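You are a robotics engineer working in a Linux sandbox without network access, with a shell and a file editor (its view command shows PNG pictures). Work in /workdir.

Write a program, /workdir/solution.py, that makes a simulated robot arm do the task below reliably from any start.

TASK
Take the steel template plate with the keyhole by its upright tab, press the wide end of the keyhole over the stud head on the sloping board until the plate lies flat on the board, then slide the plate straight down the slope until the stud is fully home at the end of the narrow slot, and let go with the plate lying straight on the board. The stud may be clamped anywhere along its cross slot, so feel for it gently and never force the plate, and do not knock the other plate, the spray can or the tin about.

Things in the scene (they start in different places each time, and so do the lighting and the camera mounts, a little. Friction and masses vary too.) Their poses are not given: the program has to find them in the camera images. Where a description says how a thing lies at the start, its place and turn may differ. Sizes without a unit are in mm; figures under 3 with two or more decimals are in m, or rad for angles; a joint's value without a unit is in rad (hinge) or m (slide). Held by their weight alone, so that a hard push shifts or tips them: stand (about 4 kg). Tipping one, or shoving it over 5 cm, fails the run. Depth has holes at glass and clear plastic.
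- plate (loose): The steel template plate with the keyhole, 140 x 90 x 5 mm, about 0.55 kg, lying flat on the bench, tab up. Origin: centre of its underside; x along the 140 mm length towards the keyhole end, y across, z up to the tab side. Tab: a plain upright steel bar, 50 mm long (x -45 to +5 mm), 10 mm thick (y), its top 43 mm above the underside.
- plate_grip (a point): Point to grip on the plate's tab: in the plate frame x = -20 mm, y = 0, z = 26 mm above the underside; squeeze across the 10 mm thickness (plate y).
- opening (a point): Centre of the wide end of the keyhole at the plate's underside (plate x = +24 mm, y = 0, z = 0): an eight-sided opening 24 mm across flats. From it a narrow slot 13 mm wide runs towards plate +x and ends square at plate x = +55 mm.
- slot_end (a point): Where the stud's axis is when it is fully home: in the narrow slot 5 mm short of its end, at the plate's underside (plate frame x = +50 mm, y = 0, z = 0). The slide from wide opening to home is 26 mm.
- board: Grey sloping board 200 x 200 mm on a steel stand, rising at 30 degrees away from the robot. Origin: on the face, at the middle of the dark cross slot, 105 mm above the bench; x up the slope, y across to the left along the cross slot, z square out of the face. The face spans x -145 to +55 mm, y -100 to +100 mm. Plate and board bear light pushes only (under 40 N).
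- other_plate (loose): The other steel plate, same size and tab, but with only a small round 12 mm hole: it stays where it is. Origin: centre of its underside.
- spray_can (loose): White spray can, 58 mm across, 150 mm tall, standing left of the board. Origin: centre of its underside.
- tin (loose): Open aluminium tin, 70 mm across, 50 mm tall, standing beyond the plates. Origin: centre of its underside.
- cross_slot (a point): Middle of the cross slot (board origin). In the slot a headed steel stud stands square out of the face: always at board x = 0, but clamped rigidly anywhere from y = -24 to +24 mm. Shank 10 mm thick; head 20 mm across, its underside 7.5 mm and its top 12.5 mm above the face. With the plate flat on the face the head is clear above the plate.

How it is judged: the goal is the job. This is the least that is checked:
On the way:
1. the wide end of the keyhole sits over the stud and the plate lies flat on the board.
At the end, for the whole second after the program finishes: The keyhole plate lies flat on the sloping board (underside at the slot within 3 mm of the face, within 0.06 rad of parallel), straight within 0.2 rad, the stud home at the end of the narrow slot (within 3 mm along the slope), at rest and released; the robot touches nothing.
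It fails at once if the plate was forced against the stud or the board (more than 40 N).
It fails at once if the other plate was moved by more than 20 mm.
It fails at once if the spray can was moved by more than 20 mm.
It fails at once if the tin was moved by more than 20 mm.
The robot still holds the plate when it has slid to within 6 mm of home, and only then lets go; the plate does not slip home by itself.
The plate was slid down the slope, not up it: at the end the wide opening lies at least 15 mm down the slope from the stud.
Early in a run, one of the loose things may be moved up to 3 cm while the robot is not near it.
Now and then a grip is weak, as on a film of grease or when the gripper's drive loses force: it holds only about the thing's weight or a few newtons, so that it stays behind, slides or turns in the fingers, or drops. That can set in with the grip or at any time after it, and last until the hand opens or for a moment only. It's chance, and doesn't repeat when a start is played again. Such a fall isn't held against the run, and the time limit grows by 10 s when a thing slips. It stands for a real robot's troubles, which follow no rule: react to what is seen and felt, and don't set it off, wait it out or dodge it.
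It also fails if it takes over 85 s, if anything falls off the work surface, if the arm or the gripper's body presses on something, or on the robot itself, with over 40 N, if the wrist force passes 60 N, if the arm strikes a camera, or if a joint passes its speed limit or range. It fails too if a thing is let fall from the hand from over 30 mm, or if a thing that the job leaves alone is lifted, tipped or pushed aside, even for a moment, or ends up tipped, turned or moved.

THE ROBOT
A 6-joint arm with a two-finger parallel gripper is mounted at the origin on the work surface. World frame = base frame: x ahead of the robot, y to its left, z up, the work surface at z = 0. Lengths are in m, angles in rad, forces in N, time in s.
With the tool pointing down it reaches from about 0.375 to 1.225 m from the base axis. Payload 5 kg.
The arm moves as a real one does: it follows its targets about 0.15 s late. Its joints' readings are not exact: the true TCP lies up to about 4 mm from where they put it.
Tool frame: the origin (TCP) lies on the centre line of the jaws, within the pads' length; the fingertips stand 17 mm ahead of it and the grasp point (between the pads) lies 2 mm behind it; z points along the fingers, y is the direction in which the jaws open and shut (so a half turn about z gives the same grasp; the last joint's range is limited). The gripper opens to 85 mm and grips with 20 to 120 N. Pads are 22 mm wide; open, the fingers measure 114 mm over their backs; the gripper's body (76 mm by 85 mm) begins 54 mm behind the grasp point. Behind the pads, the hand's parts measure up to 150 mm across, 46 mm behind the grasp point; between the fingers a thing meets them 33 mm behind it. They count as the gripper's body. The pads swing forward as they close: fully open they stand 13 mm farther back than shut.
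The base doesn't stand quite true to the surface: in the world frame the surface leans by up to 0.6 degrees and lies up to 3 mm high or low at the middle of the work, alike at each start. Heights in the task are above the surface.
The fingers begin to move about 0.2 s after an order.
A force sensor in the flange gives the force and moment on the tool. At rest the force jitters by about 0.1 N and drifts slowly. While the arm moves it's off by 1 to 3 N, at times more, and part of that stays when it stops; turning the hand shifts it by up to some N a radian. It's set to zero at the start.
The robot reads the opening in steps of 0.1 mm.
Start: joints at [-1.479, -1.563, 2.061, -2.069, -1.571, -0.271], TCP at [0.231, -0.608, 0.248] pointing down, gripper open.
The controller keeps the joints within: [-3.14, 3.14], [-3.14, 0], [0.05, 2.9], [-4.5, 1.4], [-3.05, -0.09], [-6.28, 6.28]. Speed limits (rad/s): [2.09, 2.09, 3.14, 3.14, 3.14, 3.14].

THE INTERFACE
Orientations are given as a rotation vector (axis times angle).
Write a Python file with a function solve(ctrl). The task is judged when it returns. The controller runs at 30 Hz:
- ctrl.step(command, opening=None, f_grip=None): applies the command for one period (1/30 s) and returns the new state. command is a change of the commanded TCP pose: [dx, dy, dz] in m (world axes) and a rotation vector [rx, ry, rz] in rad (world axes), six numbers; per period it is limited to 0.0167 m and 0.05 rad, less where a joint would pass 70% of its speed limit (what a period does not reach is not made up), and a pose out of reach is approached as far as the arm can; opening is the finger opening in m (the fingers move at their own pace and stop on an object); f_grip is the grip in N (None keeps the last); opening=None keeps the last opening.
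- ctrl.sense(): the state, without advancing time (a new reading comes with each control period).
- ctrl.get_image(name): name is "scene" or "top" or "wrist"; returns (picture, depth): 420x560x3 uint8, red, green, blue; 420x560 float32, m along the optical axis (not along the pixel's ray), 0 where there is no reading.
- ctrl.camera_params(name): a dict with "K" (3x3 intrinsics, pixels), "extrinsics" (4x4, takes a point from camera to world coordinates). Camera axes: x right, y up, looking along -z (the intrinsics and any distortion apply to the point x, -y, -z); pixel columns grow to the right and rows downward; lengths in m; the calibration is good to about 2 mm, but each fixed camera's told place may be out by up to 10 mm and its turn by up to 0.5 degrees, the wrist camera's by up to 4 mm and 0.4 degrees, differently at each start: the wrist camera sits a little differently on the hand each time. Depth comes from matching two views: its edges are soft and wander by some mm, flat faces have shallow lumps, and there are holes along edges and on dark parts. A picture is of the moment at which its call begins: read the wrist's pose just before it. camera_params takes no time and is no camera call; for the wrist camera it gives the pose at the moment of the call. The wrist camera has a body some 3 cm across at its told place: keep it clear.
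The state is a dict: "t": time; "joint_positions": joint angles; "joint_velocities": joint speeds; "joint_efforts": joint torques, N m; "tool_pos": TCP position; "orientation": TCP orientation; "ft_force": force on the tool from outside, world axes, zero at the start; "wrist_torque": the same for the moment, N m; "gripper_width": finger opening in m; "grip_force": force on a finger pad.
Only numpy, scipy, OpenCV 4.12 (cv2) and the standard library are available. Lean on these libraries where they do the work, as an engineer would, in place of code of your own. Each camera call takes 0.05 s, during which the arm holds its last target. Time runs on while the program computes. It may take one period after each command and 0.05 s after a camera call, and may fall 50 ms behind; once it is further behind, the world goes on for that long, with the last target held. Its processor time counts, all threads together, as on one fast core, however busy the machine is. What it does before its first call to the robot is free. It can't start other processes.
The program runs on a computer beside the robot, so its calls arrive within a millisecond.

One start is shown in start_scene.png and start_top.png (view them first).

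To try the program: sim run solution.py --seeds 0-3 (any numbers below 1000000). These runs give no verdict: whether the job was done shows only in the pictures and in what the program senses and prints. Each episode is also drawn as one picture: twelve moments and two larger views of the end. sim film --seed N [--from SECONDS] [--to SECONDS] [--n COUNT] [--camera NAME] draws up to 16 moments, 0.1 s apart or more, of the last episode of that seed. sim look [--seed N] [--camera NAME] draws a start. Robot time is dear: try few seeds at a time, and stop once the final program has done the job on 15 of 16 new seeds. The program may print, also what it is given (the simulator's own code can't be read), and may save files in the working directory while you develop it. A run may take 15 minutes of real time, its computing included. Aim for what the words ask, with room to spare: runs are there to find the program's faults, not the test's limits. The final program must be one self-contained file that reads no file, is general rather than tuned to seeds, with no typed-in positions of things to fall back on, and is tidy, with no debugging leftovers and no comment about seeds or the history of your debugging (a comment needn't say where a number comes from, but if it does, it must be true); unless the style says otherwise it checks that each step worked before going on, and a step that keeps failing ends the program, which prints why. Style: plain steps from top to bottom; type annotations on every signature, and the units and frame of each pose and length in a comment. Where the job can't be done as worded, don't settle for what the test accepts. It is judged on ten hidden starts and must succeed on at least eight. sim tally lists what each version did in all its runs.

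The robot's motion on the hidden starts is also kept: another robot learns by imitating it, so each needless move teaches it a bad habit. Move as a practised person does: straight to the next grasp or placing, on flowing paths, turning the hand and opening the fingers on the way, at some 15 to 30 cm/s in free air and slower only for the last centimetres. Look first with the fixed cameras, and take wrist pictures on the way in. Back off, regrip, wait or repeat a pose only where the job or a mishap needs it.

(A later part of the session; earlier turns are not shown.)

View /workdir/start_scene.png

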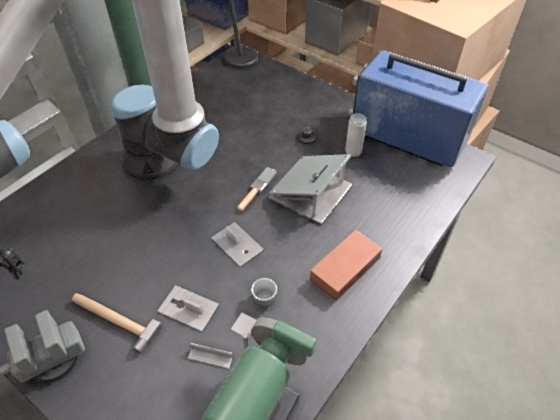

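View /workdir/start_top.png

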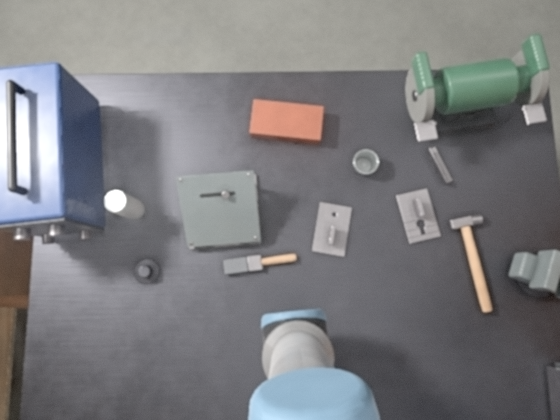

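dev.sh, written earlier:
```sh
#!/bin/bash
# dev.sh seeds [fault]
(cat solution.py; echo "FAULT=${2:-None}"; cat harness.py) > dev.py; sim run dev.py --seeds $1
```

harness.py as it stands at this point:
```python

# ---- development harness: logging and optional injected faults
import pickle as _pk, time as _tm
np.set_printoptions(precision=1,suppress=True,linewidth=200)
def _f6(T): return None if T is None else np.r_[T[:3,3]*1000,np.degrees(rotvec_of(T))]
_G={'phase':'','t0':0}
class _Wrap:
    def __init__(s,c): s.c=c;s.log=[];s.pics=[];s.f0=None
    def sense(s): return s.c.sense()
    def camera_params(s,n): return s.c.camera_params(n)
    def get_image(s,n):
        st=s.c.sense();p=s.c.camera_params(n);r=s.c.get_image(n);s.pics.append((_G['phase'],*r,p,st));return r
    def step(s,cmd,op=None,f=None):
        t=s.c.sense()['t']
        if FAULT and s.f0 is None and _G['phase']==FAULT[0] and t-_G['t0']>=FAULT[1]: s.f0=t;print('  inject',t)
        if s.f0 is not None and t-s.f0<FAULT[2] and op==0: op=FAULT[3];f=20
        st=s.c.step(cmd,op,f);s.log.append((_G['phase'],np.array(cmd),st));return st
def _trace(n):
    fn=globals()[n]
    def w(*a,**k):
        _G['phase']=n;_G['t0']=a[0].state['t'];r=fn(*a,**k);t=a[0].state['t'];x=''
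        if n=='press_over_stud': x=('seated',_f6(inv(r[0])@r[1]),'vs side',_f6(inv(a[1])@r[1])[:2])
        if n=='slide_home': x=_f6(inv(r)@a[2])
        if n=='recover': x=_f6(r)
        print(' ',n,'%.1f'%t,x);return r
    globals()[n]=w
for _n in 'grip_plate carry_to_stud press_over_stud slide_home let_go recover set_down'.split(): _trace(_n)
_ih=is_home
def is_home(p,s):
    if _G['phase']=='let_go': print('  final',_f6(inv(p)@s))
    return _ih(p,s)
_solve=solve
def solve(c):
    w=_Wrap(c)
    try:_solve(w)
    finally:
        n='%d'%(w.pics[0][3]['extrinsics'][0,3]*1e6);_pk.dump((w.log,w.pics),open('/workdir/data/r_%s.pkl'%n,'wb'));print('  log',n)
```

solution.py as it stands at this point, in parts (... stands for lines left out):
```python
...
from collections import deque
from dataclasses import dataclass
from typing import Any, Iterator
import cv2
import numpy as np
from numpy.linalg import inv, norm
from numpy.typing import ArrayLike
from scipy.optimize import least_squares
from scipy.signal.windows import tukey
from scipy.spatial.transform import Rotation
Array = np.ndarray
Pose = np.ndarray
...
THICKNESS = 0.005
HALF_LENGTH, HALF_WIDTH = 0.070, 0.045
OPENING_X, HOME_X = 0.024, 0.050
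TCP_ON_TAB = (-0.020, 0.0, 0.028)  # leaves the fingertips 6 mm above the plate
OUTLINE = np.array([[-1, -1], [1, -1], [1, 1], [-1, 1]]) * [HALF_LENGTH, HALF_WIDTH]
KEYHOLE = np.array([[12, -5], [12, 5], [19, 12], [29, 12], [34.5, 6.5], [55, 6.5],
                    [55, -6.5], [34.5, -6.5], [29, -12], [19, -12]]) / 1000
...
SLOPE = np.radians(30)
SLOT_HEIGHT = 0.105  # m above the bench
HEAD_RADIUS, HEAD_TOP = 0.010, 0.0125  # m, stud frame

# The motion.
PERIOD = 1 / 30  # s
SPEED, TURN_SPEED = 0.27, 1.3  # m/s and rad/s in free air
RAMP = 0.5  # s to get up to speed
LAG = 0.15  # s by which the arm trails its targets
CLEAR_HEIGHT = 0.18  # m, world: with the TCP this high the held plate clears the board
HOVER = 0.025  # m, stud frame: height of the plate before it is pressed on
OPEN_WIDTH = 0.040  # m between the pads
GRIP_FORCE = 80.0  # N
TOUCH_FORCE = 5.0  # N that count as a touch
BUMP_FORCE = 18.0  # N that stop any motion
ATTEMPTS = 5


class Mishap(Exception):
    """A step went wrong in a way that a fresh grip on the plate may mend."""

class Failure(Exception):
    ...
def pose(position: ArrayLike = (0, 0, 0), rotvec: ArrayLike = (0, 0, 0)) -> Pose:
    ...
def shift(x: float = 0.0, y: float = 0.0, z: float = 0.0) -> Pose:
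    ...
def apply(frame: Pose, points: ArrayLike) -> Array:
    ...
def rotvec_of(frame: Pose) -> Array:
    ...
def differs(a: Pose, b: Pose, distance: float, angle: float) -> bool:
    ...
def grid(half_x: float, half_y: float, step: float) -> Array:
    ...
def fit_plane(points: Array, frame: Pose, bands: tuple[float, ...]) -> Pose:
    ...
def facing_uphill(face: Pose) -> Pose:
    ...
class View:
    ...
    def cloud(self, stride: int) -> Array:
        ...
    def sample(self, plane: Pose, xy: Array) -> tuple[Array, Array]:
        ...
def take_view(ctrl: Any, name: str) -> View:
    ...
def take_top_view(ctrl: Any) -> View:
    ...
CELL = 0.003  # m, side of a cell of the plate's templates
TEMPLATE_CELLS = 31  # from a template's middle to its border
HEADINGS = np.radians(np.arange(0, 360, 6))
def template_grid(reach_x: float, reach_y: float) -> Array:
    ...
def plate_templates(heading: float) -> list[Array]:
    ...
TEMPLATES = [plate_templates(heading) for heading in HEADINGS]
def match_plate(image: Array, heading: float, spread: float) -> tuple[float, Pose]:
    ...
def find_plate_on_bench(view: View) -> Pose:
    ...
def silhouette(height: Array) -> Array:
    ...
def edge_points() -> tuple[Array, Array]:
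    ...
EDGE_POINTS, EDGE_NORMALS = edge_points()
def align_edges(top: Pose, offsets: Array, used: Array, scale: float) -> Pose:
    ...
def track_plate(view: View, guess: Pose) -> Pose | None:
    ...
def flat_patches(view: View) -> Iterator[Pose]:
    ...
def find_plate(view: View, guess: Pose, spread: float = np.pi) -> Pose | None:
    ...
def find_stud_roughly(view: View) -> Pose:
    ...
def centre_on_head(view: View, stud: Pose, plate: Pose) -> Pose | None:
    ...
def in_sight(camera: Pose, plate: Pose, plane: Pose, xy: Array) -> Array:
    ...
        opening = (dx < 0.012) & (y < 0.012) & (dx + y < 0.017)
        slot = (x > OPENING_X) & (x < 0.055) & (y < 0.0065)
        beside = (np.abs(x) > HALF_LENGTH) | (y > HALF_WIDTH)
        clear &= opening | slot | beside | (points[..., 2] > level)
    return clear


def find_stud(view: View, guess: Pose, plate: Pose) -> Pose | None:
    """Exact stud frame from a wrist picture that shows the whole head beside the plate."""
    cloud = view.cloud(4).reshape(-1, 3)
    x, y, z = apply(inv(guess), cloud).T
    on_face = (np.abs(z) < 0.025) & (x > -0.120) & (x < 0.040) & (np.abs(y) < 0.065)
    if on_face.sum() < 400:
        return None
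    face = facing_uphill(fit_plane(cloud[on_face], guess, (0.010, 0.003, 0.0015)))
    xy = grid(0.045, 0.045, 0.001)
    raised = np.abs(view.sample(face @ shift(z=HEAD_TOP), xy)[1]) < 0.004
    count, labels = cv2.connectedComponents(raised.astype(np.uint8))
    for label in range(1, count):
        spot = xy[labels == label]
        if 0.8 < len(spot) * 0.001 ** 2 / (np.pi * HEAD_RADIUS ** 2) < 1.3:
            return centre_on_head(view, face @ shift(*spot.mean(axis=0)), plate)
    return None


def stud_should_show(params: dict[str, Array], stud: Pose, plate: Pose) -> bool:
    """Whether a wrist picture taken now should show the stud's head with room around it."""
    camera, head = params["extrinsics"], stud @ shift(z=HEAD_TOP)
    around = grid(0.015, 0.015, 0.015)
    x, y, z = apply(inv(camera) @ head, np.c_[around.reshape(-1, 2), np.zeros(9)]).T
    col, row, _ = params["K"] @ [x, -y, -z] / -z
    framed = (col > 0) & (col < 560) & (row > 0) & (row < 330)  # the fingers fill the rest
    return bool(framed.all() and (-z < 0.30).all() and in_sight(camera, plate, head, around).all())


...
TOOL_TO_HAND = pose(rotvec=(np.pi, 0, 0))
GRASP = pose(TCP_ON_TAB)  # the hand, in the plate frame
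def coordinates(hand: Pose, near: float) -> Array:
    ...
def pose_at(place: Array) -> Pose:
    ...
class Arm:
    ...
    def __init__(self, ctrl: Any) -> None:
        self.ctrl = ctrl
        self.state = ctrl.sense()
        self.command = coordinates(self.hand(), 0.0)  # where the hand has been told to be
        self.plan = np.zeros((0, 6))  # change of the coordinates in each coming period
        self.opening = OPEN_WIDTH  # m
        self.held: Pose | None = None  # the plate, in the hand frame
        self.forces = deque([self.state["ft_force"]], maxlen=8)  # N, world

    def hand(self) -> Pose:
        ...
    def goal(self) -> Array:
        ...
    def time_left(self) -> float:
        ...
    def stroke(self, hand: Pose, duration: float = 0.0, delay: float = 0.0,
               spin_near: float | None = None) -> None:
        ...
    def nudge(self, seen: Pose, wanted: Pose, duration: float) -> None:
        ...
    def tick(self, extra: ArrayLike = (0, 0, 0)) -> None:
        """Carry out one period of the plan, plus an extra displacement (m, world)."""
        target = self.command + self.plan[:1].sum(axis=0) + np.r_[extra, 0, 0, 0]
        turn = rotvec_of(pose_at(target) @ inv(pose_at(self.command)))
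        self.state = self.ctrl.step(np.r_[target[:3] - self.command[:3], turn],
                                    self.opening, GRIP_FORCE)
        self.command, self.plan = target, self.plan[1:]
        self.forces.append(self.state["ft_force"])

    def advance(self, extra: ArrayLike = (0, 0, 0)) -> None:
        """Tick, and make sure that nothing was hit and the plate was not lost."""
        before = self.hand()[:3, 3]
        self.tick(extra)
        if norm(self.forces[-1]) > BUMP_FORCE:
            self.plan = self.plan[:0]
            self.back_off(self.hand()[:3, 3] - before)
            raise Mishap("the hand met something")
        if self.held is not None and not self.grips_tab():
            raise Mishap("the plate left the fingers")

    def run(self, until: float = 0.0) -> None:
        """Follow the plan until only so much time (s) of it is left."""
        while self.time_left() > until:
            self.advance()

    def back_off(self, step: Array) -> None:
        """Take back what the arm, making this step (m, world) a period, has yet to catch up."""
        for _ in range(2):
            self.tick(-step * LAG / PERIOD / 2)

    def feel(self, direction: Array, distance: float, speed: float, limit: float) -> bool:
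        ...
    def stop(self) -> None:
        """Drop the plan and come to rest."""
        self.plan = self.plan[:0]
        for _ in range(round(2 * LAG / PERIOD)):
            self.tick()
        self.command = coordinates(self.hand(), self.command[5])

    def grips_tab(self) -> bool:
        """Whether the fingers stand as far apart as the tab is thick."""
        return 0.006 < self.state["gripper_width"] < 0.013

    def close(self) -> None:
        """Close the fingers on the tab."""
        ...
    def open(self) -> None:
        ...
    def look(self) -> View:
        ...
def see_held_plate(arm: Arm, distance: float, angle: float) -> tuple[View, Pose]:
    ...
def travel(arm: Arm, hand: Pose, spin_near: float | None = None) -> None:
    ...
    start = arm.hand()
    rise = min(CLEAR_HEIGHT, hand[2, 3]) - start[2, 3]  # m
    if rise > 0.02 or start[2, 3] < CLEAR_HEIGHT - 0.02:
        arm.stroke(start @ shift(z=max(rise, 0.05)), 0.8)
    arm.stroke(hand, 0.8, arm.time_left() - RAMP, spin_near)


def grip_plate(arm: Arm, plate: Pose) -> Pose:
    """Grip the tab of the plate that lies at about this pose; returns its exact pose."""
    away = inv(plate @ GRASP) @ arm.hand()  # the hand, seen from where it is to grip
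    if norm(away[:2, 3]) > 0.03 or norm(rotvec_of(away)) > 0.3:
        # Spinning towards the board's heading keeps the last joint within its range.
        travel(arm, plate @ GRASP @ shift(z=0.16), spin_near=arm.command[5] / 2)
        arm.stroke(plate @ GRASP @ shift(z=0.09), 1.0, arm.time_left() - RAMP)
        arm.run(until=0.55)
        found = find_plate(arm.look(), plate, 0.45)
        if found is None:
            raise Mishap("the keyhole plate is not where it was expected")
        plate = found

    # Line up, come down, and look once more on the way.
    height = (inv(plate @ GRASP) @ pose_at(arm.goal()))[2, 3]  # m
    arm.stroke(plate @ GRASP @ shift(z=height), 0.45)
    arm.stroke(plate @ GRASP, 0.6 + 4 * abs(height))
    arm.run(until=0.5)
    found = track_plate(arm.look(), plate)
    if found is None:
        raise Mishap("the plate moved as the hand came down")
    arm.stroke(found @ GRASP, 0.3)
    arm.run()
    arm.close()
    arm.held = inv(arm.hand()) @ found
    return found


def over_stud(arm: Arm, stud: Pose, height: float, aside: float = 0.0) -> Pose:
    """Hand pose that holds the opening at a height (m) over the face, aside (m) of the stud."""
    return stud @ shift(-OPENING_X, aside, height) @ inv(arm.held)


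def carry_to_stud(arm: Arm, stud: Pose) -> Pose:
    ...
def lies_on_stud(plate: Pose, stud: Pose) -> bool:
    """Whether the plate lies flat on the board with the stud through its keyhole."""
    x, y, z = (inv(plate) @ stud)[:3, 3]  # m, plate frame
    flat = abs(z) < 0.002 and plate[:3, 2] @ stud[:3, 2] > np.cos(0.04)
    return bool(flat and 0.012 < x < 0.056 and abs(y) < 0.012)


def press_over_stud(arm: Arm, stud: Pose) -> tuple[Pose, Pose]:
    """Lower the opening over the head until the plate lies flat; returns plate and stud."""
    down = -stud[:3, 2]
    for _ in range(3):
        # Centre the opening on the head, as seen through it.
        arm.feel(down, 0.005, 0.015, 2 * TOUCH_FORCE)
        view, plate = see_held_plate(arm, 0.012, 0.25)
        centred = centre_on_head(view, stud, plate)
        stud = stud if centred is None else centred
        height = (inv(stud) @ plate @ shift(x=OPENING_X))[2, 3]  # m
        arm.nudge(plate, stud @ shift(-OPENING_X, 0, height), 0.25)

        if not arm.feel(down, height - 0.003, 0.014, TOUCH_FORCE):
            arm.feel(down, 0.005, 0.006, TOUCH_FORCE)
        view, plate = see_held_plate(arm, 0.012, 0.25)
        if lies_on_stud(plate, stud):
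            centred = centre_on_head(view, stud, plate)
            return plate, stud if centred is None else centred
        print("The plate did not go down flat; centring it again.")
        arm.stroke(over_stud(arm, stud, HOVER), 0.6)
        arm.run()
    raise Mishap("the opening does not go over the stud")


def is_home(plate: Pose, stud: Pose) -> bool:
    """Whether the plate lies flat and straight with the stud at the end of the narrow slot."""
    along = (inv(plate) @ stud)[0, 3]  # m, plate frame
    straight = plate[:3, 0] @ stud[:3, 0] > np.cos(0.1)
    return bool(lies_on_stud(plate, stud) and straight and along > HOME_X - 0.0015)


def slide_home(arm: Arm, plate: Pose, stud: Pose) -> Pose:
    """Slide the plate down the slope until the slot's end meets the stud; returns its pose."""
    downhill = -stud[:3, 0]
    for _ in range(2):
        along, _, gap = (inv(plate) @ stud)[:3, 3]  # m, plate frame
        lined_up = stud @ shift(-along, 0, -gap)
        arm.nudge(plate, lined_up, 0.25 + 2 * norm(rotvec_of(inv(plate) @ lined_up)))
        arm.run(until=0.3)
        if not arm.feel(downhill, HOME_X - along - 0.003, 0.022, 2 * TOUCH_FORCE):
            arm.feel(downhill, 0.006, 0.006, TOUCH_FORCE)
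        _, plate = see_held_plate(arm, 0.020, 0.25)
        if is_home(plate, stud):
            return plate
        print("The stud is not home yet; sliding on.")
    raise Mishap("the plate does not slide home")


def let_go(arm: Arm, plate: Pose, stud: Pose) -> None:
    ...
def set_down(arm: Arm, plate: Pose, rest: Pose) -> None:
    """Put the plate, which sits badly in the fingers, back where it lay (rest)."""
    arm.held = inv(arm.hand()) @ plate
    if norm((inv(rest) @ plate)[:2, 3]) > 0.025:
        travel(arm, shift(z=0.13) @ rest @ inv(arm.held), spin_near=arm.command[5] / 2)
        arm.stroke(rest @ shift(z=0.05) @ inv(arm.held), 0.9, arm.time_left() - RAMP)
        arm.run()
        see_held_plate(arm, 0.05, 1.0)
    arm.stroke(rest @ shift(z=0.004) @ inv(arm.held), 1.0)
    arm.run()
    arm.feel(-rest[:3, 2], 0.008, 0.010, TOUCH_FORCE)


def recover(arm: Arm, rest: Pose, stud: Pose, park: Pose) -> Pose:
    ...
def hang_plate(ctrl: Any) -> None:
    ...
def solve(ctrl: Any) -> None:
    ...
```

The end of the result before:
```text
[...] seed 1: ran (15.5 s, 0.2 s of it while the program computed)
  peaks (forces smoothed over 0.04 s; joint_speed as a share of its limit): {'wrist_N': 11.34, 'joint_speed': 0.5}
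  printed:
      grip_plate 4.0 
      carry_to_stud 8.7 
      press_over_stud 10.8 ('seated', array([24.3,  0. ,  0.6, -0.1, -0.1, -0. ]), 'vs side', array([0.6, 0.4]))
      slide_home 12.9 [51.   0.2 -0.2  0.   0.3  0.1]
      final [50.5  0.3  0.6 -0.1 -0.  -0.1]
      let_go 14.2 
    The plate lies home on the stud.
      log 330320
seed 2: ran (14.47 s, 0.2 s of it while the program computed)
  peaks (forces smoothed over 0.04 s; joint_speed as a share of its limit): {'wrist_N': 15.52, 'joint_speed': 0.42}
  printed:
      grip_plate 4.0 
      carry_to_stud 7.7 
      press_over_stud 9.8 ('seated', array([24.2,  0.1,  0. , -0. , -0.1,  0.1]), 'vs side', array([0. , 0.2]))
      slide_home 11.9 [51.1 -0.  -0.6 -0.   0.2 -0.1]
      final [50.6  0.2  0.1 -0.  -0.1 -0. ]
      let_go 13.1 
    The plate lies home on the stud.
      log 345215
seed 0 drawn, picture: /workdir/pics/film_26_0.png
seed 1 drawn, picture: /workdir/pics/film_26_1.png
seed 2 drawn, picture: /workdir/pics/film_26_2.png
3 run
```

```bash
cd /workdir; cat > lg.py <<'E'
import sys,pickle,numpy as np,cv2
np.set_printoptions(precision=1,suppress=True,linewidth=200)
log,pics=pickle.load(open('data/r_%s.pkl'%sys.argv[1],'rb'))
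a,b,k=float(sys.argv[2]),float(sys.argv[3]),int(sys.argv[4])
prev=None
for i,(ph,c,s) in enumerate(log):
    if prev is not None and a<=s['t']<=b and i%k==0:
        print('%.2f %-8s v=%3.0f'%(s['t'],ph[:8],1000*np.linalg.norm(s['tool_pos']-prev['tool_pos'])/(s['t']-prev['t'])),s['tool_pos']*1000,s['ft_force'],'%.1f %.0f'%(s['gripper_width']*1e3,s['grip_force']))
    prev=s
o=[]
for ph,im,d,p,s in pics[1:]:
    im=im[...,::-1].copy();cv2.putText(im,'%s %.2f'%(ph,s['t']),(5,20),0,.7,(0,0,255),2);o.append(cv2.resize(im,(420,315)))
while len(o)%5:o.append(o[0]*0)
cv2.imwrite('a.png',np.vstack([np.hstack(o[i:i+5]) for i in range(0,len(o),5)]))
E
python3 lg.py 352847 0 15 3
```

View /workdir/a.png

View /workdir/pics/film_26_1.png

```text
0.37 grip_pla v=  3 [ 230.8 -607.6  248.3] [-0.4 -0.4 -0.1] 85.3 0
0.47 grip_pla v= 30 [ 231.8 -606.   248.2] [-1.5 -0.8 -1.1] 82.0 0
0.57 grip_pla v= 87 [ 235.2 -600.4  247.5] [-0.9 -0.3 -1.9] 68.7 0
0.67 grip_pla v=159 [ 242.3 -588.9  246.2] [-1.6 -0.6  0.1] 54.1 0
0.77 grip_pla v=222 [ 253.  -571.7  244.4] [-3.2 -0.5  1.8] 40.4 0
0.87 grip_pla v=253 [ 265.9 -550.9  242.1] [-1.7 -0.9 -1.1] 40.0 0
0.97 grip_pla v=262 [ 279.5 -528.8  239.6] [-2.5 -0.8 -1.4] 40.0 0
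1.07 grip_pla v=265 [ 293.3 -506.4  237.1] [-1.6  1.3 -0.1] 40.0 0
1.17 grip_pla v=265 [ 307.1 -483.9  234.6] [-1.3  0.2 -1.1] 40.0 0
1.27 grip_pla v=265 [ 321.  -461.3  232. ] [-2.4  0.5 -0.4] 40.0 0
1.37 grip_pla v=265 [ 334.8 -438.8  229.5] [-2.4  2.7 -1.5] 40.0 0
1.47 grip_pla v=266 [ 348.7 -416.2  227. ] [-2.3  0.2 -0.5] 40.0 0
1.57 grip_pla v=265 [ 362.5 -393.6  224.4] [-3.6  0.3 -0.5] 40.0 0
1.67 grip_pla v=265 [ 376.3 -371.1  221.9] [-2.3 -0.1 -0.2] 40.0 0
1.77 grip_pla v=266 [ 390.2 -348.6  219.4] [-3.1  1.5 -1.5] 40.0 0
1.87 grip_pla v=265 [ 404.  -326.   216.9] [-2.7  0.3 -0.8] 40.0 0
1.97 grip_pla v=265 [ 417.8 -303.5  214.3] [-2.  -0.7 -0.6] 40.0 0
2.07 grip_pla v=265 [ 431.7 -280.9  211.8] [-3.5 -1.1 -1.3] 40.0 0
2.17 grip_pla v=265 [ 445.5 -258.4  209.3] [-4.6  0.  -0.8] 40.0 0
2.27 grip_pla v=265 [ 459.3 -235.8  206.7] [-4.6  0.4  0.7] 40.0 0
2.37 grip_pla v=265 [ 473.1 -213.3  204.2] [-5.1 -0.5 -1.2] 40.0 0
2.47 grip_pla v=265 [ 487.  -190.8  201.7] [-4.2  0.1 -0.1] 40.0 0
2.57 grip_pla v=265 [ 500.8 -168.2  199.2] [-4.1 -0.8  0.4] 40.0 0
2.67 grip_pla v=265 [ 514.6 -145.7  196.7] [-4.8 -0.  -0.7] 40.0 0
2.77 grip_pla v=261 [ 528.3 -123.3  194. ] [-3.8  1.8 -1.6] 40.0 0
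2.87 grip_pla v=235 [ 541.  -102.6  190.2] [-4.7 -1.2  0.5] 40.0 0
2.97 grip_pla v=187 [551.1 -86.  184. ] [-4.3  1.   0.7] 40.0 0
3.07 grip_pla v=142 [557.5 -75.4 174.9] [-4.5  0.3  0.5] 40.0 0
3.22 grip_pla v= 88 [561.  -69.2 159.8] [-5.2 -0.9  1.5] 40.0 0
3.32 grip_pla v=128 [561.3 -68.2 148.6] [-4.6 -1.7  0.8] 40.0 0
3.42 grip_pla v=161 [560.2 -67.5 133.6] [-5.9 -1.   0.6] 40.0 0
3.52 grip_pla v=185 [558.3 -66.4 115.9] [-4.9 -0.  -0.8] 40.0 0
3.67 recover  v=136 [555.7 -65.2  89.6] [-5.9 -0.2 -1.9] 40.0 0
3.77 recover  v= 40 [555.3 -64.9  83.2] [-5.  -0.9 -0.5] 40.0 0
3.87 recover  v=  9 [555.3 -64.9  81.6] [-5.2 -1.  -0.3] 40.0 0
4.08 grip_pla v=  1 [555.4 -64.9  81.2] [-5.5 -0.2  0.2] 40.0 0
4.17 grip_pla v= 10 [555.7 -64.6  80.9] [-5.5 -0.4  0.4] 40.0 0
4.28 grip_pla v= 44 [557.2 -62.7  78.9] [-5.  -0.8  0.6] 40.0 0
4.42 grip_pla v= 66 [561.  -57.3  70.9] [-5.3 -0.   0.1] 40.0 0
4.53 grip_pla v= 92 [563.1 -54.6  63.7] [-4.6  0.2  0.8] 40.0 0
4.62 grip_pla v=109 [564.3 -52.8  53.4] [-4.5 -1.1 -0.1] 40.0 0
4.72 grip_pla v= 95 [564.6 -52.1  43.2] [-5.1 -0.3 -0.9] 40.0 0
4.83 grip_pla v= 58 [564.7 -51.9  36. ] [-4.8 -0.4 -1.2] 40.0 0
4.92 grip_pla v= 25 [564.7 -51.8  32.3] [-4.8  0.  -0.7] 40.0 0
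5.03 grip_pla v=  7 [564.7 -51.8  31.2] [-5.6 -0.3 -0.6] 40.0 0
5.12 grip_pla v=  2 [564.8 -51.8  30.9] [-5.7 -0.7 -0.4] 31.7 0
5.22 grip_pla v=  0 [564.8 -51.8  30.9] [-5.4 -0.6 -0.2] 16.7 0
5.33 grip_pla v=  2 [565.1 -51.9  31.1] [-3.8 -0.3  2.2] 8.7 80
5.42 carry_to v=  1 [565.1 -51.9  31.1] [-4.2 -0.3  2.6] 8.7 80
5.53 carry_to v=  7 [564.8 -51.8  31.3] [-4.6 -1.1 -4.7] 8.7 79
5.62 carry_to v= 41 [564.3 -51.7  33.8] [-5.3  0.1 -6.7] 8.7 79
5.72 carry_to v=102 [564.2 -51.7  41.8] [-3.7 -1.2 -5.2] 8.7 79
5.83 carry_to v=171 [564.2 -51.9  56.7] [-4.5 -1.3 -6.3] 8.7 79
5.97 carry_to v=158 [564.5 -52.4  83.5] [-4.6 -0.6 -5.4] 8.7 79
6.08 carry_to v=220 [564.1 -52.5 103.4] [-5.3  0.7 -5.9] 8.7 79
6.17 carry_to v=239 [563.8 -52.1 127. ] [-5.3 -1.5 -3.1] 8.7 79
6.28 carry_to v=215 [561.2 -48.8 149. ] [-4.8 -1.3 -3.8] 8.7 79
6.38 carry_to v=194 [554.9 -40.3 165.5] [-2.9 -2.  -4.4] 8.7 79
6.47 carry_to v=213 [544.5 -26.  175.5] [-4.8 -1.3 -3.6] 8.7 79
6.58 carry_to v=245 [530.9  -7.3 179.7] [-5.7 -1.5 -4.9] 8.7 79
6.67 carry_to v=259 [515.9  13.3 181.3] [-5.4 -1.5 -5.2] 8.7 79
6.83 carry_to v=250 [493.5  44.1 182.2] [-6.4  1.4 -6. ] 8.7 79
6.92 carry_to v=191 [482.5  59.2 182.8] [-5.8 -2.  -5.6] 8.7 79
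7.03 carry_to v=241 [469.4  77.7 183.4] [-5.2 -3.4 -7. ] 8.7 79
7.12 carry_to v=255 [454.8  98.3 183.8] [-7.  -1.4 -5. ] 8.7 79
7.22 carry_to v=241 [441.8 119.2 183.4] [-6.6 -2.1 -7.5] 8.7 79
7.38 carry_to v=195 [430.5 148.3 180.5] [-6.1  0.3 -8.2] 8.7 79
7.47 carry_to v=140 [429.  161.7 177.8] [-7.  -2.3 -7.4] 8.7 79
7.58 carry_to v=169 [431.8 176.7 173.1] [-6.  -2.1 -9. ] 8.7 79
7.67 carry_to v=186 [437.  192.6 166.2] [-7.8 -2.4 -8. ] 8.7 79
7.78 carry_to v=191 [442.6 208.6 157.7] [-6.4 -1.4 -7.9] 8.7 79
7.88 carry_to v=173 [447.7 223.5 148.7] [-5.8 -1.  -7.6] 8.7 79
7.97 carry_to v=131 [451.4 235.3 140.9] [-6.4 -2.2 -8.6] 8.7 79
8.07 press_ov v= 78 [453.6 242.9 135.6] [-5.6 -0.6 -8.8] 8.7 79
8.18 press_ov v= 37 [455.  246.5 132.5] [-6.5 -1.8 -8.1] 8.7 79
8.28 press_ov v= 19 [455.9 247.6 130.7] [-6.3 -2.4 -7.7] 8.7 79
8.43 press_ov v= 15 [457.1 247.7 128.6] [-6.5 -2.7 -7.9] 8.7 79
8.53 press_ov v= 11 [457.7 247.7 127.7] [-6.5 -2.4 -8. ] 8.7 79
8.62 press_ov v= 14 [458.6 247.6 126.8] [-6.4 -3.3 -8.5] 8.7 79
8.72 press_ov v= 14 [459.6 247.5 125.9] [-5.8 -2.4 -7.6] 8.7 79
8.82 press_ov v= 14 [460.5 247.4 124.8] [-6.4 -2.  -8.5] 8.7 79
8.93 press_ov v= 14 [461.2 247.3 123.6] [-6.4 -2.5 -7.3] 8.7 79
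9.03 press_ov v= 14 [461.9 247.1 122.4] [-7.  -3.2 -7.7] 8.7 79
9.12 press_ov v= 14 [462.6 247.  121.2] [-6.6 -2.5 -7.4] 8.7 79
9.22 press_ov v= 14 [463.3 246.9 120. ] [-6.9 -2.9 -7.7] 8.7 79
9.32 press_ov v= 14 [464.  246.8 118.7] [-6.  -2.  -7.5] 8.7 79
9.43 press_ov v= 14 [464.7 246.7 117.5] [-6.7 -2.6 -7.9] 8.7 79
9.53 press_ov v= 14 [465.4 246.6 116.3] [-5.7 -2.6 -8.5] 8.7 79
9.62 press_ov v= 14 [466.1 246.5 115.1] [-5.8 -2.4 -7.4] 8.7 79
9.72 press_ov v= 14 [466.8 246.3 113.9] [-6.3 -3.2 -8.4] 8.7 79
9.82 press_ov v= 12 [467.5 246.2 112.8] [-5.6 -2.9 -7.8] 8.7 79
9.93 press_ov v=  8 [467.9 246.1 112. ] [-5.7 -2.8 -7.1] 8.7 79
10.03 press_ov v=  7 [468.2 246.1 111.4] [-6.9 -2.6 -8.4] 8.7 79
10.12 press_ov v=  6 [468.6 246.  110.8] [-6.2 -1.7 -7.6] 8.7 79
10.22 press_ov v=  6 [469.  246.  110.7] [-14.3  -2.4   5.9] 8.7 81
10.38 slide_ho v=  7 [468.6 246.1 110.6] [-5.9 -2.5 -7.3] 8.7 79
10.47 slide_ho v= 16 [467.4 246.2 109.9] [-5.4 -1.9 -7.9] 8.7 79
10.57 slide_ho v= 20 [465.7 246.4 109. ] [-6.2 -2.6 -7.5] 8.7 79
10.68 slide_ho v= 21 [463.9 246.7 107.9] [-5.7 -2.7 -7.4] 8.7 79
10.78 slide_ho v= 21 [462.  247.  106.8] [-6.6 -2.5 -7.4] 8.7 79
10.88 slide_ho v= 22 [460.1 247.3 105.7] [-6.4 -2.3 -7.8] 8.7 79
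10.97 slide_ho v= 22 [458.2 247.6 104.6] [-5.4 -2.9 -8.4] 8.7 79
11.07 slide_ho v= 22 [456.4 247.9 103.5] [-6.5 -2.4 -9. ] 8.7 79
11.18 slide_ho v= 22 [454.5 248.3 102.4] [-6.8 -2.7 -8.6] 8.7 79
11.28 slide_ho v= 22 [452.6 248.6 101.3] [-7.4 -2.7 -8.4] 8.7 79
11.38 slide_ho v= 21 [450.8 248.9 100.2] [-6.5 -2.9 -8.2] 8.7 79
11.47 slide_ho v= 12 [449.4 249.1  99.4] [-5.8 -2.4 -9.3] 8.7 79
11.57 slide_ho v=  7 [448.7 249.2  99. ] [-5.7 -2.2 -8.1] 8.7 79
11.68 slide_ho v=  6 [448.1 249.3  98.7] [-6.  -3.  -7.9] 8.7 79
11.78 slide_ho v=  6 [447.6 249.4  98.4] [-5.3 -2.5 -7.8] 8.7 79
11.88 slide_ho v=  6 [447.1 249.5  98.1] [-5.5 -2.7 -8.5] 8.7 79
11.97 slide_ho v=  6 [446.6 249.6  97.8] [-5.  -3.  -8.6] 8.7 79
12.07 slide_ho v=  3 [446.2 249.7  97.6] [-2.8 -2.9 -7.5] 8.7 79
12.18 slide_ho v=  2 [446.  249.8  97.6] [-0.4 -4.  -6.6] 8.7 79
12.32 let_go   v=  1 [446.1 249.8  97.6] [-2.3 -3.1 -6.5] 8.7 79
12.43 let_go   v=  0 [446.1 249.8  97.6] [-2.7 -2.9 -6.8] 8.7 79
12.53 let_go   v=  1 [446.1 249.8  97.6] [-5.7 -2.1 -3.7] 17.1 0
12.62 let_go   v=  0 [446.1 249.8  97.7] [-5.6 -2.2 -3.5] 32.0 0
12.72 let_go   v=  7 [445.9 249.9  97.9] [-5.6 -1.9 -3.6] 40.0 0
12.82 let_go   v= 34 [444.7 250.   99.9] [-5.  -2.7 -4.1] 40.0 0
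12.93 let_go   v= 81 [441.5 250.6 105.5] [-5.1 -3.3 -4.8] 40.0 0
13.03 let_go   v=129 [435.9 251.6 115.3] [-5.9 -3.8 -4.1] 40.0 0
13.12 let_go   v=157 [428.6 253.  128.2] [-6.4 -2.9 -2.8] 40.0 0
13.22 let_go   v=155 [420.9 254.5 141.9] [-6.6 -3.2 -3.3] 40.0 0
13.32 let_go   v=122 [414.2 255.7 153.6] [-6.5 -3.2 -3. ] 40.0 0
13.43 let_go   v= 74 [409.8 256.5 161.3] [-6.4 -1.3 -2.8] 40.0 0
```

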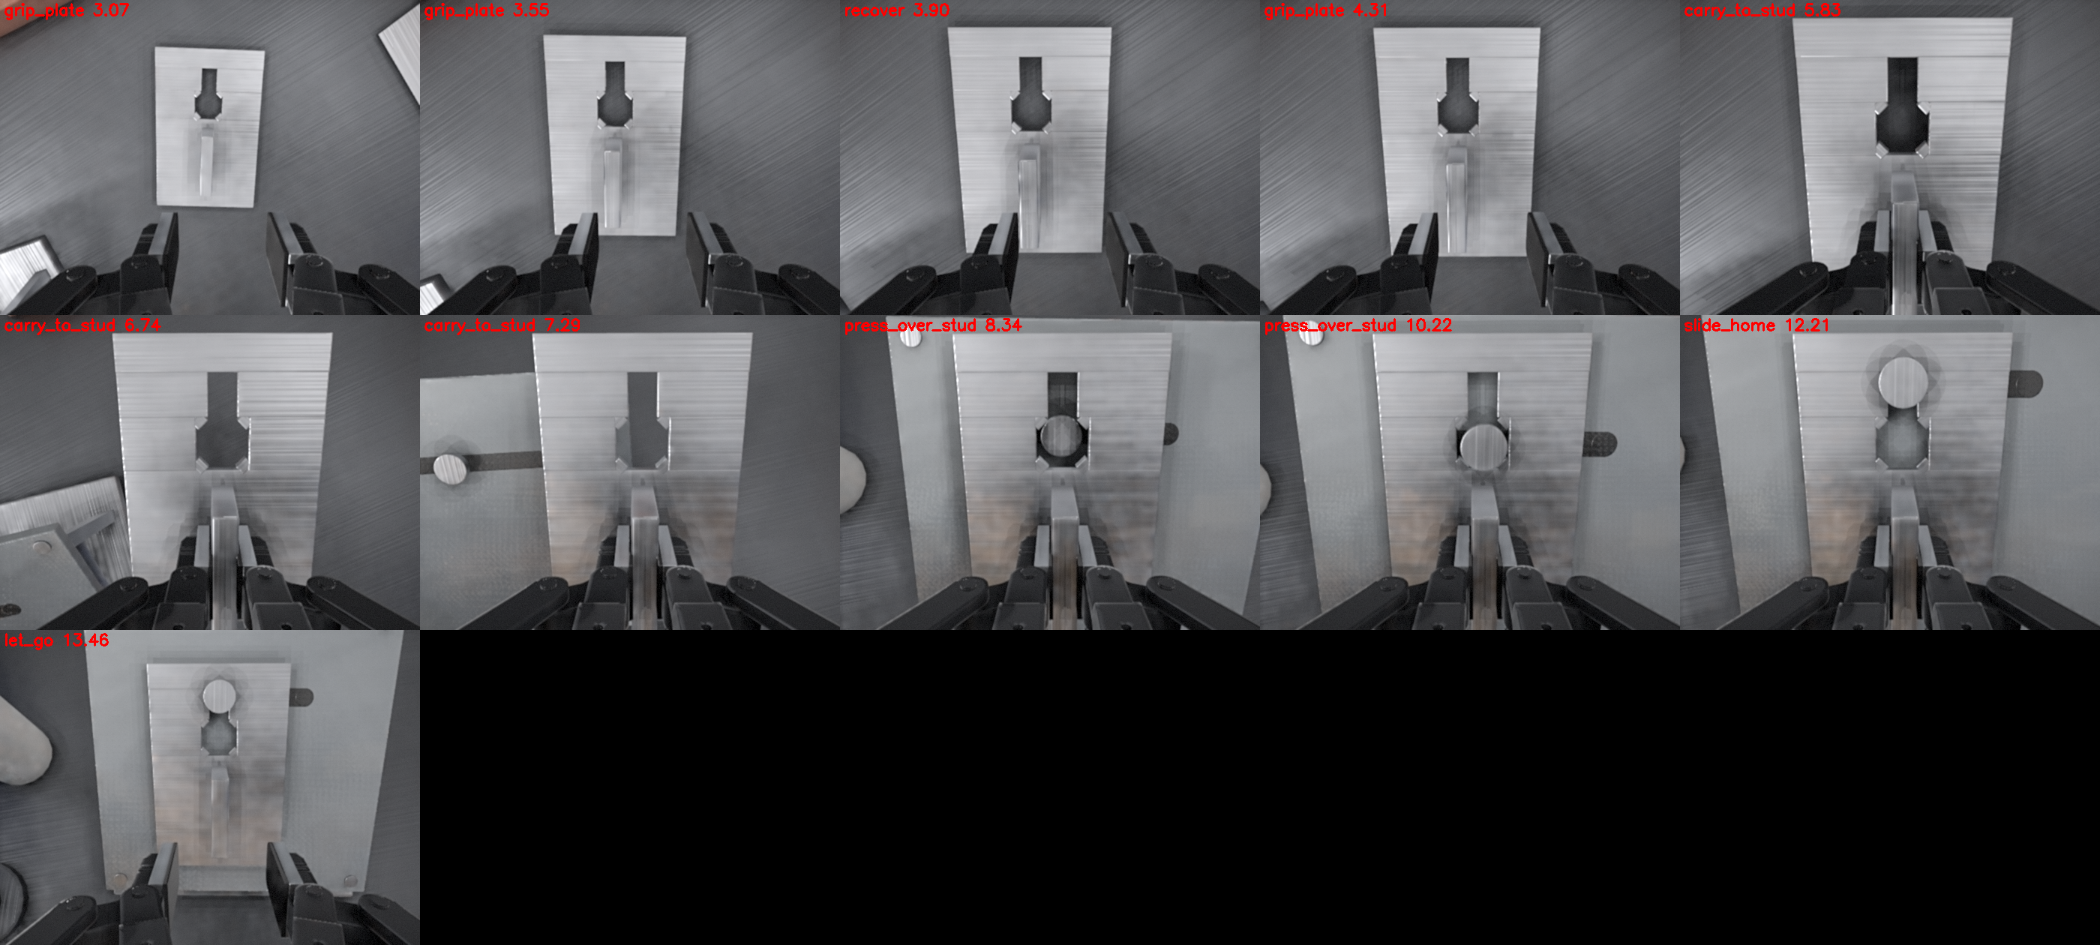

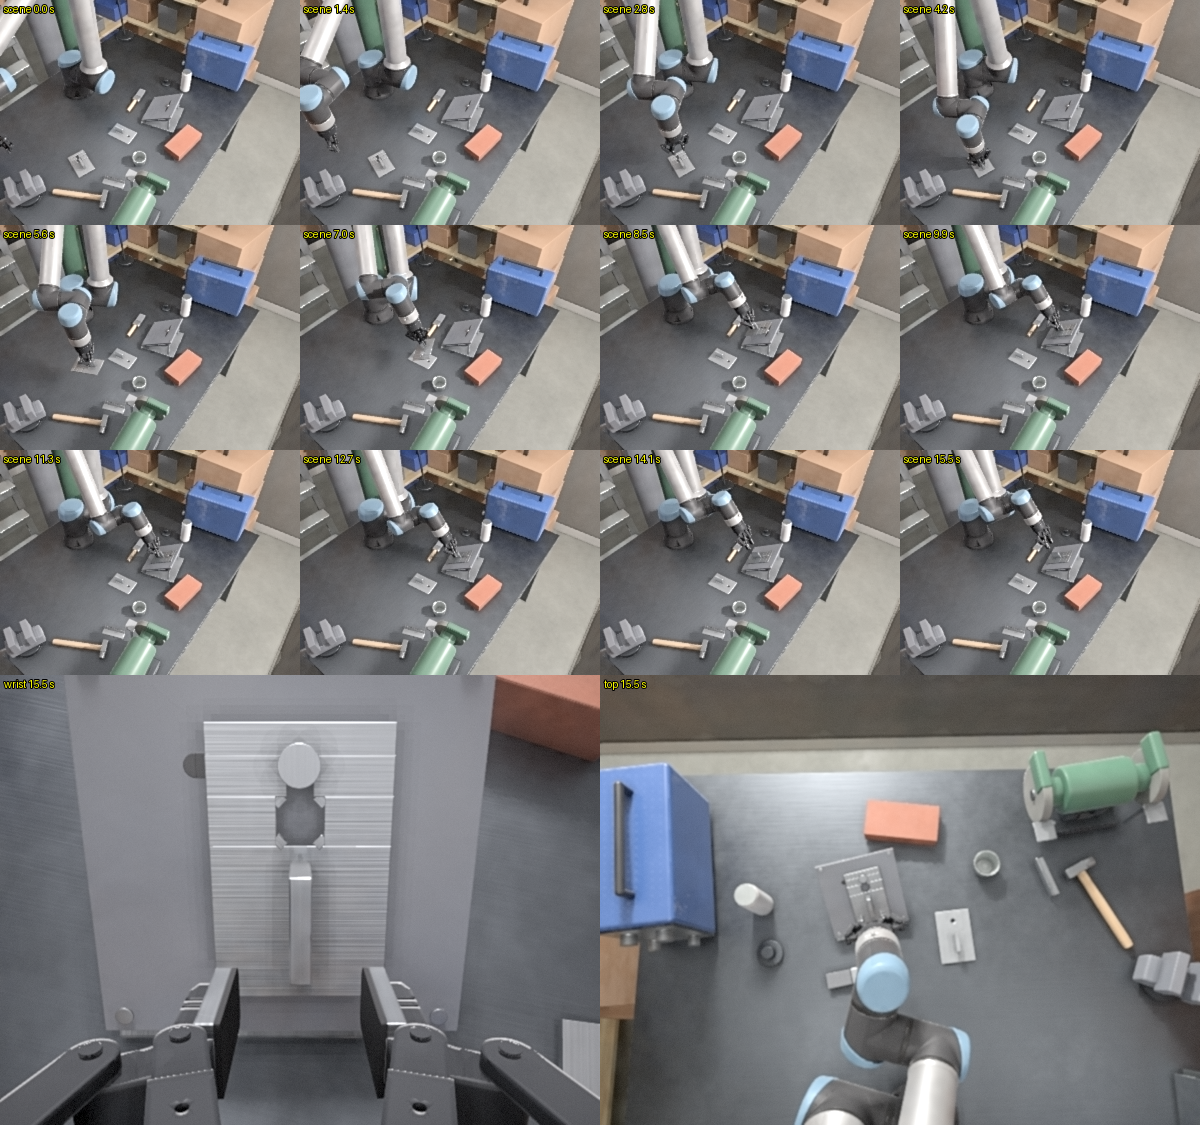

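```bash
cd /workdir; python3 - <<'E'
s=open('solution.py').read()
def rep(a,b):
    global s
    assert s.count(a)==1,(s.count(a),a); s=s.replace(a,b)
def between(a,b,new):
    global s
    i=s.index(a);j=s.index(b,i);s=s[:i]+new+s[j:]
rep("TOUCH_FORCE = 5.0  # N that count as a touch\nBUMP_FORCE = 18.0  # N that stop any motion",
    "TOUCH_FORCE = 3.5  # N of added force that count as a touch\nBUMP_FORCE = 16.0  # N of added force that stop any motion")
between("def find_stud(view","    xy = grid(0.045",'''def fit_face(view: View, stud: Pose, reach: float) -> Pose | None:
    """The stud frame laid on the board's face, seen within a reach (m) of it in a wrist picture."""
    cloud = view.cloud(4).reshape(-1, 3)
    x, y, z = apply(inv(stud), cloud).T
    on_face = (np.abs(z) < reach) & (x > -0.120) & (x < 0.040) & (np.abs(y) < 0.100)
    if on_face.sum() < 400:
        return None
    return facing_uphill(fit_plane(cloud[on_face], stud, (0.010, 0.003, 0.0015, 0.001)))


def find_stud(view: View, guess: Pose, plate: Pose) -> Pose | None:
    """Exact stud frame from a wrist picture that shows the whole head beside the plate."""
    face = fit_face(view, guess, 0.025)
    if face is None:
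        return None
''')
rep('''

def stud_should_show''','''

def refine_stud(view: View, stud: Pose, plate: Pose) -> Pose:
    """The stud frame, bettered by a close wrist picture with the plate over the stud."""
    face = fit_face(view, stud, 0.003)
    face = stud if face is None else face
    centred = centre_on_head(view, face, plate)
    return face if centred is None else centred


def stud_should_show''')
rep("maxlen=8)  # N, world","maxlen=12)  # N, world; the latest last")
between("    def advance(self","    def run(self",'''    def check(self) -> None:
        """Make sure that the hand has hit nothing and has not lost the plate."""
        if norm(self.forces[-1] - self.forces[0]) > BUMP_FORCE:
            self.back_off()
            raise Mishap("the hand met something")
        if self.held is not None and not self.grips_tab():
            raise Mishap("the plate left the fingers")

    def advance(self) -> None:
        """Carry out one period of the plan and check it."""
        self.tick()
        self.check()

''')
between("    def back_off(self","    def grips_tab",'''    def cancel(self) -> None:
        """Drop the planned strokes."""
        self.plan = self.plan[:0]

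    def back_off(self) -> None:
        """Drop the plan and take back the way that the arm has yet to catch up."""
        self.cancel()
        lead = self.last_step * LAG / PERIOD  # m, world
        self.tick(-lead / 2)
        self.tick(-lead / 2)

    def feel(self, direction: Array, profile: list[tuple[float, float]], limit: float) -> bool:
        """Move along a world direction until the force against it has grown by the limit (N).

        The profile pairs distances (m) from here with speeds (m/s); the move ends at the
        last distance at the latest. Returns whether something was felt.
        """
        marks, speeds = zip(*profile)
        start, free = self.hand()[:3, 3], np.mean(list(self.forces)[-6:], axis=0)
        for _ in range(round(10 / PERIOD)):
            ahead = (self.hand()[:3, 3] + self.last_step * LAG / PERIOD - start) @ direction
            if ahead >= marks[-1]:
                break
            self.tick(direction * np.interp(ahead, marks, speeds) * PERIOD)
            if (free - (self.forces[-1] + self.forces[-2]) / 2) @ direction > limit:
                self.back_off()
                return True
            self.check()
        return False

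    def stop(self) -> None:
        """Drop the plan and come to rest."""
        self.cancel()
        for _ in range(round(2 * LAG / PERIOD)):
            self.tick()
        self.command = coordinates(self.hand(), self.command[5])
        self.forces.extend([self.forces[-1]] * len(self.forces))

''')
rep('''        turn = rotvec_of(pose_at(target) @ inv(pose_at(self.command)))
        self.state = self.ctrl.step(np.r_[target[:3] - self.command[:3], turn],
                                    self.opening, GRIP_FORCE)
''','''        turn = rotvec_of(pose_at(target) @ inv(pose_at(self.command)))
        self.last_step = target[:3] - self.command[:3]
        self.state = self.ctrl.step(np.r_[self.last_step, turn], self.opening, GRIP_FORCE)
''')
rep("        self.opening = OPEN_WIDTH  # m\n","        self.last_step = np.zeros(3)  # m, world\n        self.opening = OPEN_WIDTH  # m\n")
between("def grip_plate","def over_stud",'''def see_lying_plate(arm: Arm, guess: Pose) -> Pose:
    """Exact pose of the plate that should lie at about the guessed pose, below the hand."""
    plate = find_plate(arm.look(), guess, 0.45)
    if plate is None:
        raise Mishap("the keyhole plate is not where it was expected")
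    return plate


def grip_plate(arm: Arm, plate: Pose) -> Pose:
    """Grip the tab of the plate that lies at about this pose; returns its exact pose."""
    away = inv(plate @ GRASP) @ arm.hand()  # the hand, seen from where it is to grip
    if norm(away[:2, 3]) > 0.03 or norm(rotvec_of(away)) > 0.3:
        # Spinning towards the board's heading keeps the last joint within its range.
        travel(arm, plate @ GRASP @ shift(z=0.16), spin_near=arm.command[5] / 2)
        arm.stroke(plate @ GRASP @ shift(z=0.09), 1.0, arm.time_left() - RAMP)
        arm.run(until=0.55)
        plate = see_lying_plate(arm, plate)

    # Line up and come down, looking once more on the way in case the plate has been moved.
    for _ in range(3):
        away = inv(plate @ GRASP) @ pose_at(arm.goal())
        height = max(away[2, 3], 0.0)  # m above the grasp
        arm.stroke(plate @ GRASP @ shift(z=height), 0.45)
        arm.stroke(plate @ GRASP, 0.6 + 4 * height, 0.25 if height < 0.07 else 0.0)
        arm.run(until=0.5)
        before, plate = plate, see_lying_plate(arm, plate)
        if not differs(before, plate, 0.006, 0.1):
            break
        arm.cancel()
    else:
        raise Mishap("the plate keeps moving")
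    arm.stroke(plate @ GRASP, 0.3)
    arm.run(until=0.1)
    arm.close()
    arm.held = inv(arm.hand()) @ plate
    return plate


''')
between("def press_over_stud","def is_home",'''def press_over_stud(arm: Arm, stud: Pose) -> tuple[Pose, Pose]:
    """Lower the opening over the head until the plate lies flat; returns plate and stud."""
    down = -stud[:3, 2]
    arm.run()
    for _ in range(4):
        # Centre the opening on the head, as seen through it.
        for _ in range(round(0.2 / PERIOD)):
            arm.advance()
        view, plate = see_held_plate(arm, 0.012, 0.25)
        stud = refine_stud(view, stud, plate)
        height = (inv(stud) @ plate @ shift(x=OPENING_X))[2, 3]  # m
        arm.nudge(plate, stud @ shift(-OPENING_X, 0, height), 0.25)

        # Feel the way down, slowest where the head enters and where the plate lands.
        arm.feel(down, [(height - level, speed) for level, speed in PRESS_SPEEDS], TOUCH_FORCE)
        view, plate = see_held_plate(arm, 0.012, 0.25)
        if lies_on_stud(plate, stud):
            return plate, refine_stud(view, stud, plate)
        print("The plate did not go down flat; centring it again.")
        arm.stroke(arm.hand() @ shift(z=0.005), 0.3)
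        arm.run()
    raise Mishap("the opening does not go over the stud")


''')
rep('''HOVER = 0.025  # m, stud frame: height of the plate before it is pressed on
''','''HOVER = 0.022  # m, stud frame: height of the plate before it is pressed on
PRESS_SPEEDS = [(0.018, 0.018), (0.014, 0.005), (0.0115, 0.005), (0.009, 0.015),
                (0.004, 0.015), (0.0012, 0.004), (-0.002, 0.004)]  # height (m), speed (m/s)
''')
rep('''        if not arm.feel(downhill, HOME_X - along - 0.003, 0.022, 2 * TOUCH_FORCE):
            arm.feel(downhill, 0.006, 0.006, TOUCH_FORCE)
''','''        way = HOME_X - along  # m
        arm.feel(downhill, [(way - 0.006, 0.025), (way - 0.001, 0.006), (way + 0.003, 0.006)],
                 1.5 * TOUCH_FORCE)
''')
rep("arm.feel(-rest[:3, 2], 0.008, 0.010, TOUCH_FORCE)","arm.feel(-rest[:3, 2], [(0.008, 0.006)], TOUCH_FORCE)")
open('solution.py','w').write(s)
E
./dev.sh 0,3-7 2>&1 | grep -v drawn
```

```text
seed 0: ran (17.92 s, 0.31 s of it while the program computed)
  peaks (forces smoothed over 0.04 s; joint_speed as a share of its limit): {'wrist_N': 10.29, 'joint_speed': 0.32}
  printed:
      grip_plate 5.1 
    At 5.6 s the plate slipped in the fingers.
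      recover 6.4 [579.5 -62.4   3.1   0.7  -0.2 -32.6]
      grip_plate 8.1 
      carry_to_stud 10.7 
      press_over_stud 13.6 ('seated', array([24. , -0.3,  0. , -0. ,  0. , -0.1]), 'vs side', array([ 0.6, -0. ]))
      slide_home 15.3 [50.7 -0.  -0.4 -0.   0.2  0. ]
      final [50.5 -0.7  0.  -0.   0.   0.1]
      let_go 16.6 
    The plate lies home on the stud.
      log 352847
seed 3: ran (17.14 s, 0.33 s of it while the program computed)
  peaks (forces smoothed over 0.04 s; joint_speed as a share of its limit): {'wrist_N': 13.64, 'joint_speed': 0.37}
  printed:
      grip_plate 4.5 
      carry_to_stud 8.4 
      press_over_stud 11.2 ('seated', array([24.1, -0.1,  0. ,  0. , -0. ,  0. ]), 'vs side', array([0.2, 0.4]))
    At 11.6 s the hand met something.
      recover 12.3 [578.9 246.8  90.8   1.2 -30.1   4.5]
      grip_plate 14.2 
      slide_home 14.5 [51.5  0.1 -0.1 -0.   0.  -0.2]
      final [51.  -0.1  0.1  0.  -0.1 -0. ]
      let_go 15.8 
    The plate lies home on the stud.
      log 357779
seed 4: ran (18.98 s, 0.6 s of it while the program computed)
  peaks (forces smoothed over 0.04 s; joint_speed as a share of its limit): {'wrist_N': 13.49, 'joint_speed': 0.4}
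  printed:
      grip_plate 3.9 
    At 4.4 s the hand met something.
      recover 5.2 [ 460.6 -182.8   -2.8    0.3   -0.2   15.1]
      grip_plate 6.6 
      carry_to_stud 9.8 
      press_over_stud 12.6 ('seated', array([24.1, -0.3,  0. , -0. ,  0.1, -0.1]), 'vs side', array([ 1. , -0.2]))
    At 13.1 s the hand met something.
      recover 13.8 [536.6 305.8  85.3  -2.2 -30.   -8.4]
    At 14.2 s the keyhole plate is not where it was expected.
      recover 14.6 [528.5 307.2  80.7  -2.2 -30.   -8.5]
      grip_plate 16.0 
      slide_home 16.4 [51.6 -0.  -0.2 -0.   0.1 -0.1]
      final [51.4 -0.2  0.1 -0.  -0.  -0.2]
      let_go 17.6 
    The plate lies home on the stud.
      log 332190
seed 5: ran (16.05 s, 0.22 s of it while the program computed)
  peaks (forces smoothed over 0.04 s; joint_speed as a share of its limit): {'wrist_N': 9.65, 'joint_speed': 0.4}
  printed:
      grip_plate 4.7 
      carry_to_stud 8.9 
      press_over_stud 11.7 ('seated', array([24.5,  0. ,  0. , -0. ,  0.1,  0.1]), 'vs side', array([1.2, 2. ]))
      slide_home 13.4 [50.7  0.1 -0.4  0.   0.1  0. ]
      final [50.4  0.2  0.3 -0.   0.1 -0.2]
      let_go 14.7 
    The plate lies home on the stud.
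      log 342389
seed 6: ran (14.3 s, 0.18 s of it while the program computed)
  peaks (forces smoothed over 0.04 s; joint_speed as a share of its limit): {'wrist_N': 9.54, 'joint_speed': 0.36}
  printed:
      grip_plate 3.6 
      carry_to_stud 7.1 
      press_over_stud 9.9 ('seated', array([24.1, -0.3,  0.1, -0. , -0. ,  0. ]), 'vs side', array([0.8, 0. ]))
      slide_home 11.7 [50.9 -0.1 -0.5 -0.   0.2 -0.1]
      final [50.8 -0.3  0.2 -0.1 -0.1  0.1]
      let_go 12.9 
    The plate lies home on the stud.
      log 367765
seed 7: ran (13.67 s, 0.17 s of it while the program computed)
  peaks (forces smoothed over 0.04 s; joint_speed as a share of its limit): {'wrist_N': 10.29, 'joint_speed': 0.39}
  printed:
      grip_plate 3.7 
      carry_to_stud 6.6 
      press_over_stud 9.4 ('seated', array([24. , -0.2,  0. , -0. ,  0. ,  0.1]), 'vs side', array([1.4, 0.4]))
      slide_home 11.1 [50.7  0.1 -0.4  0.   0.2  0. ]
      final [50.7  0.2  0.3 -0.  -0.   0.1]
      let_go 12.3 
    The plate lies home on the stud.
      log 326172
6 run
```

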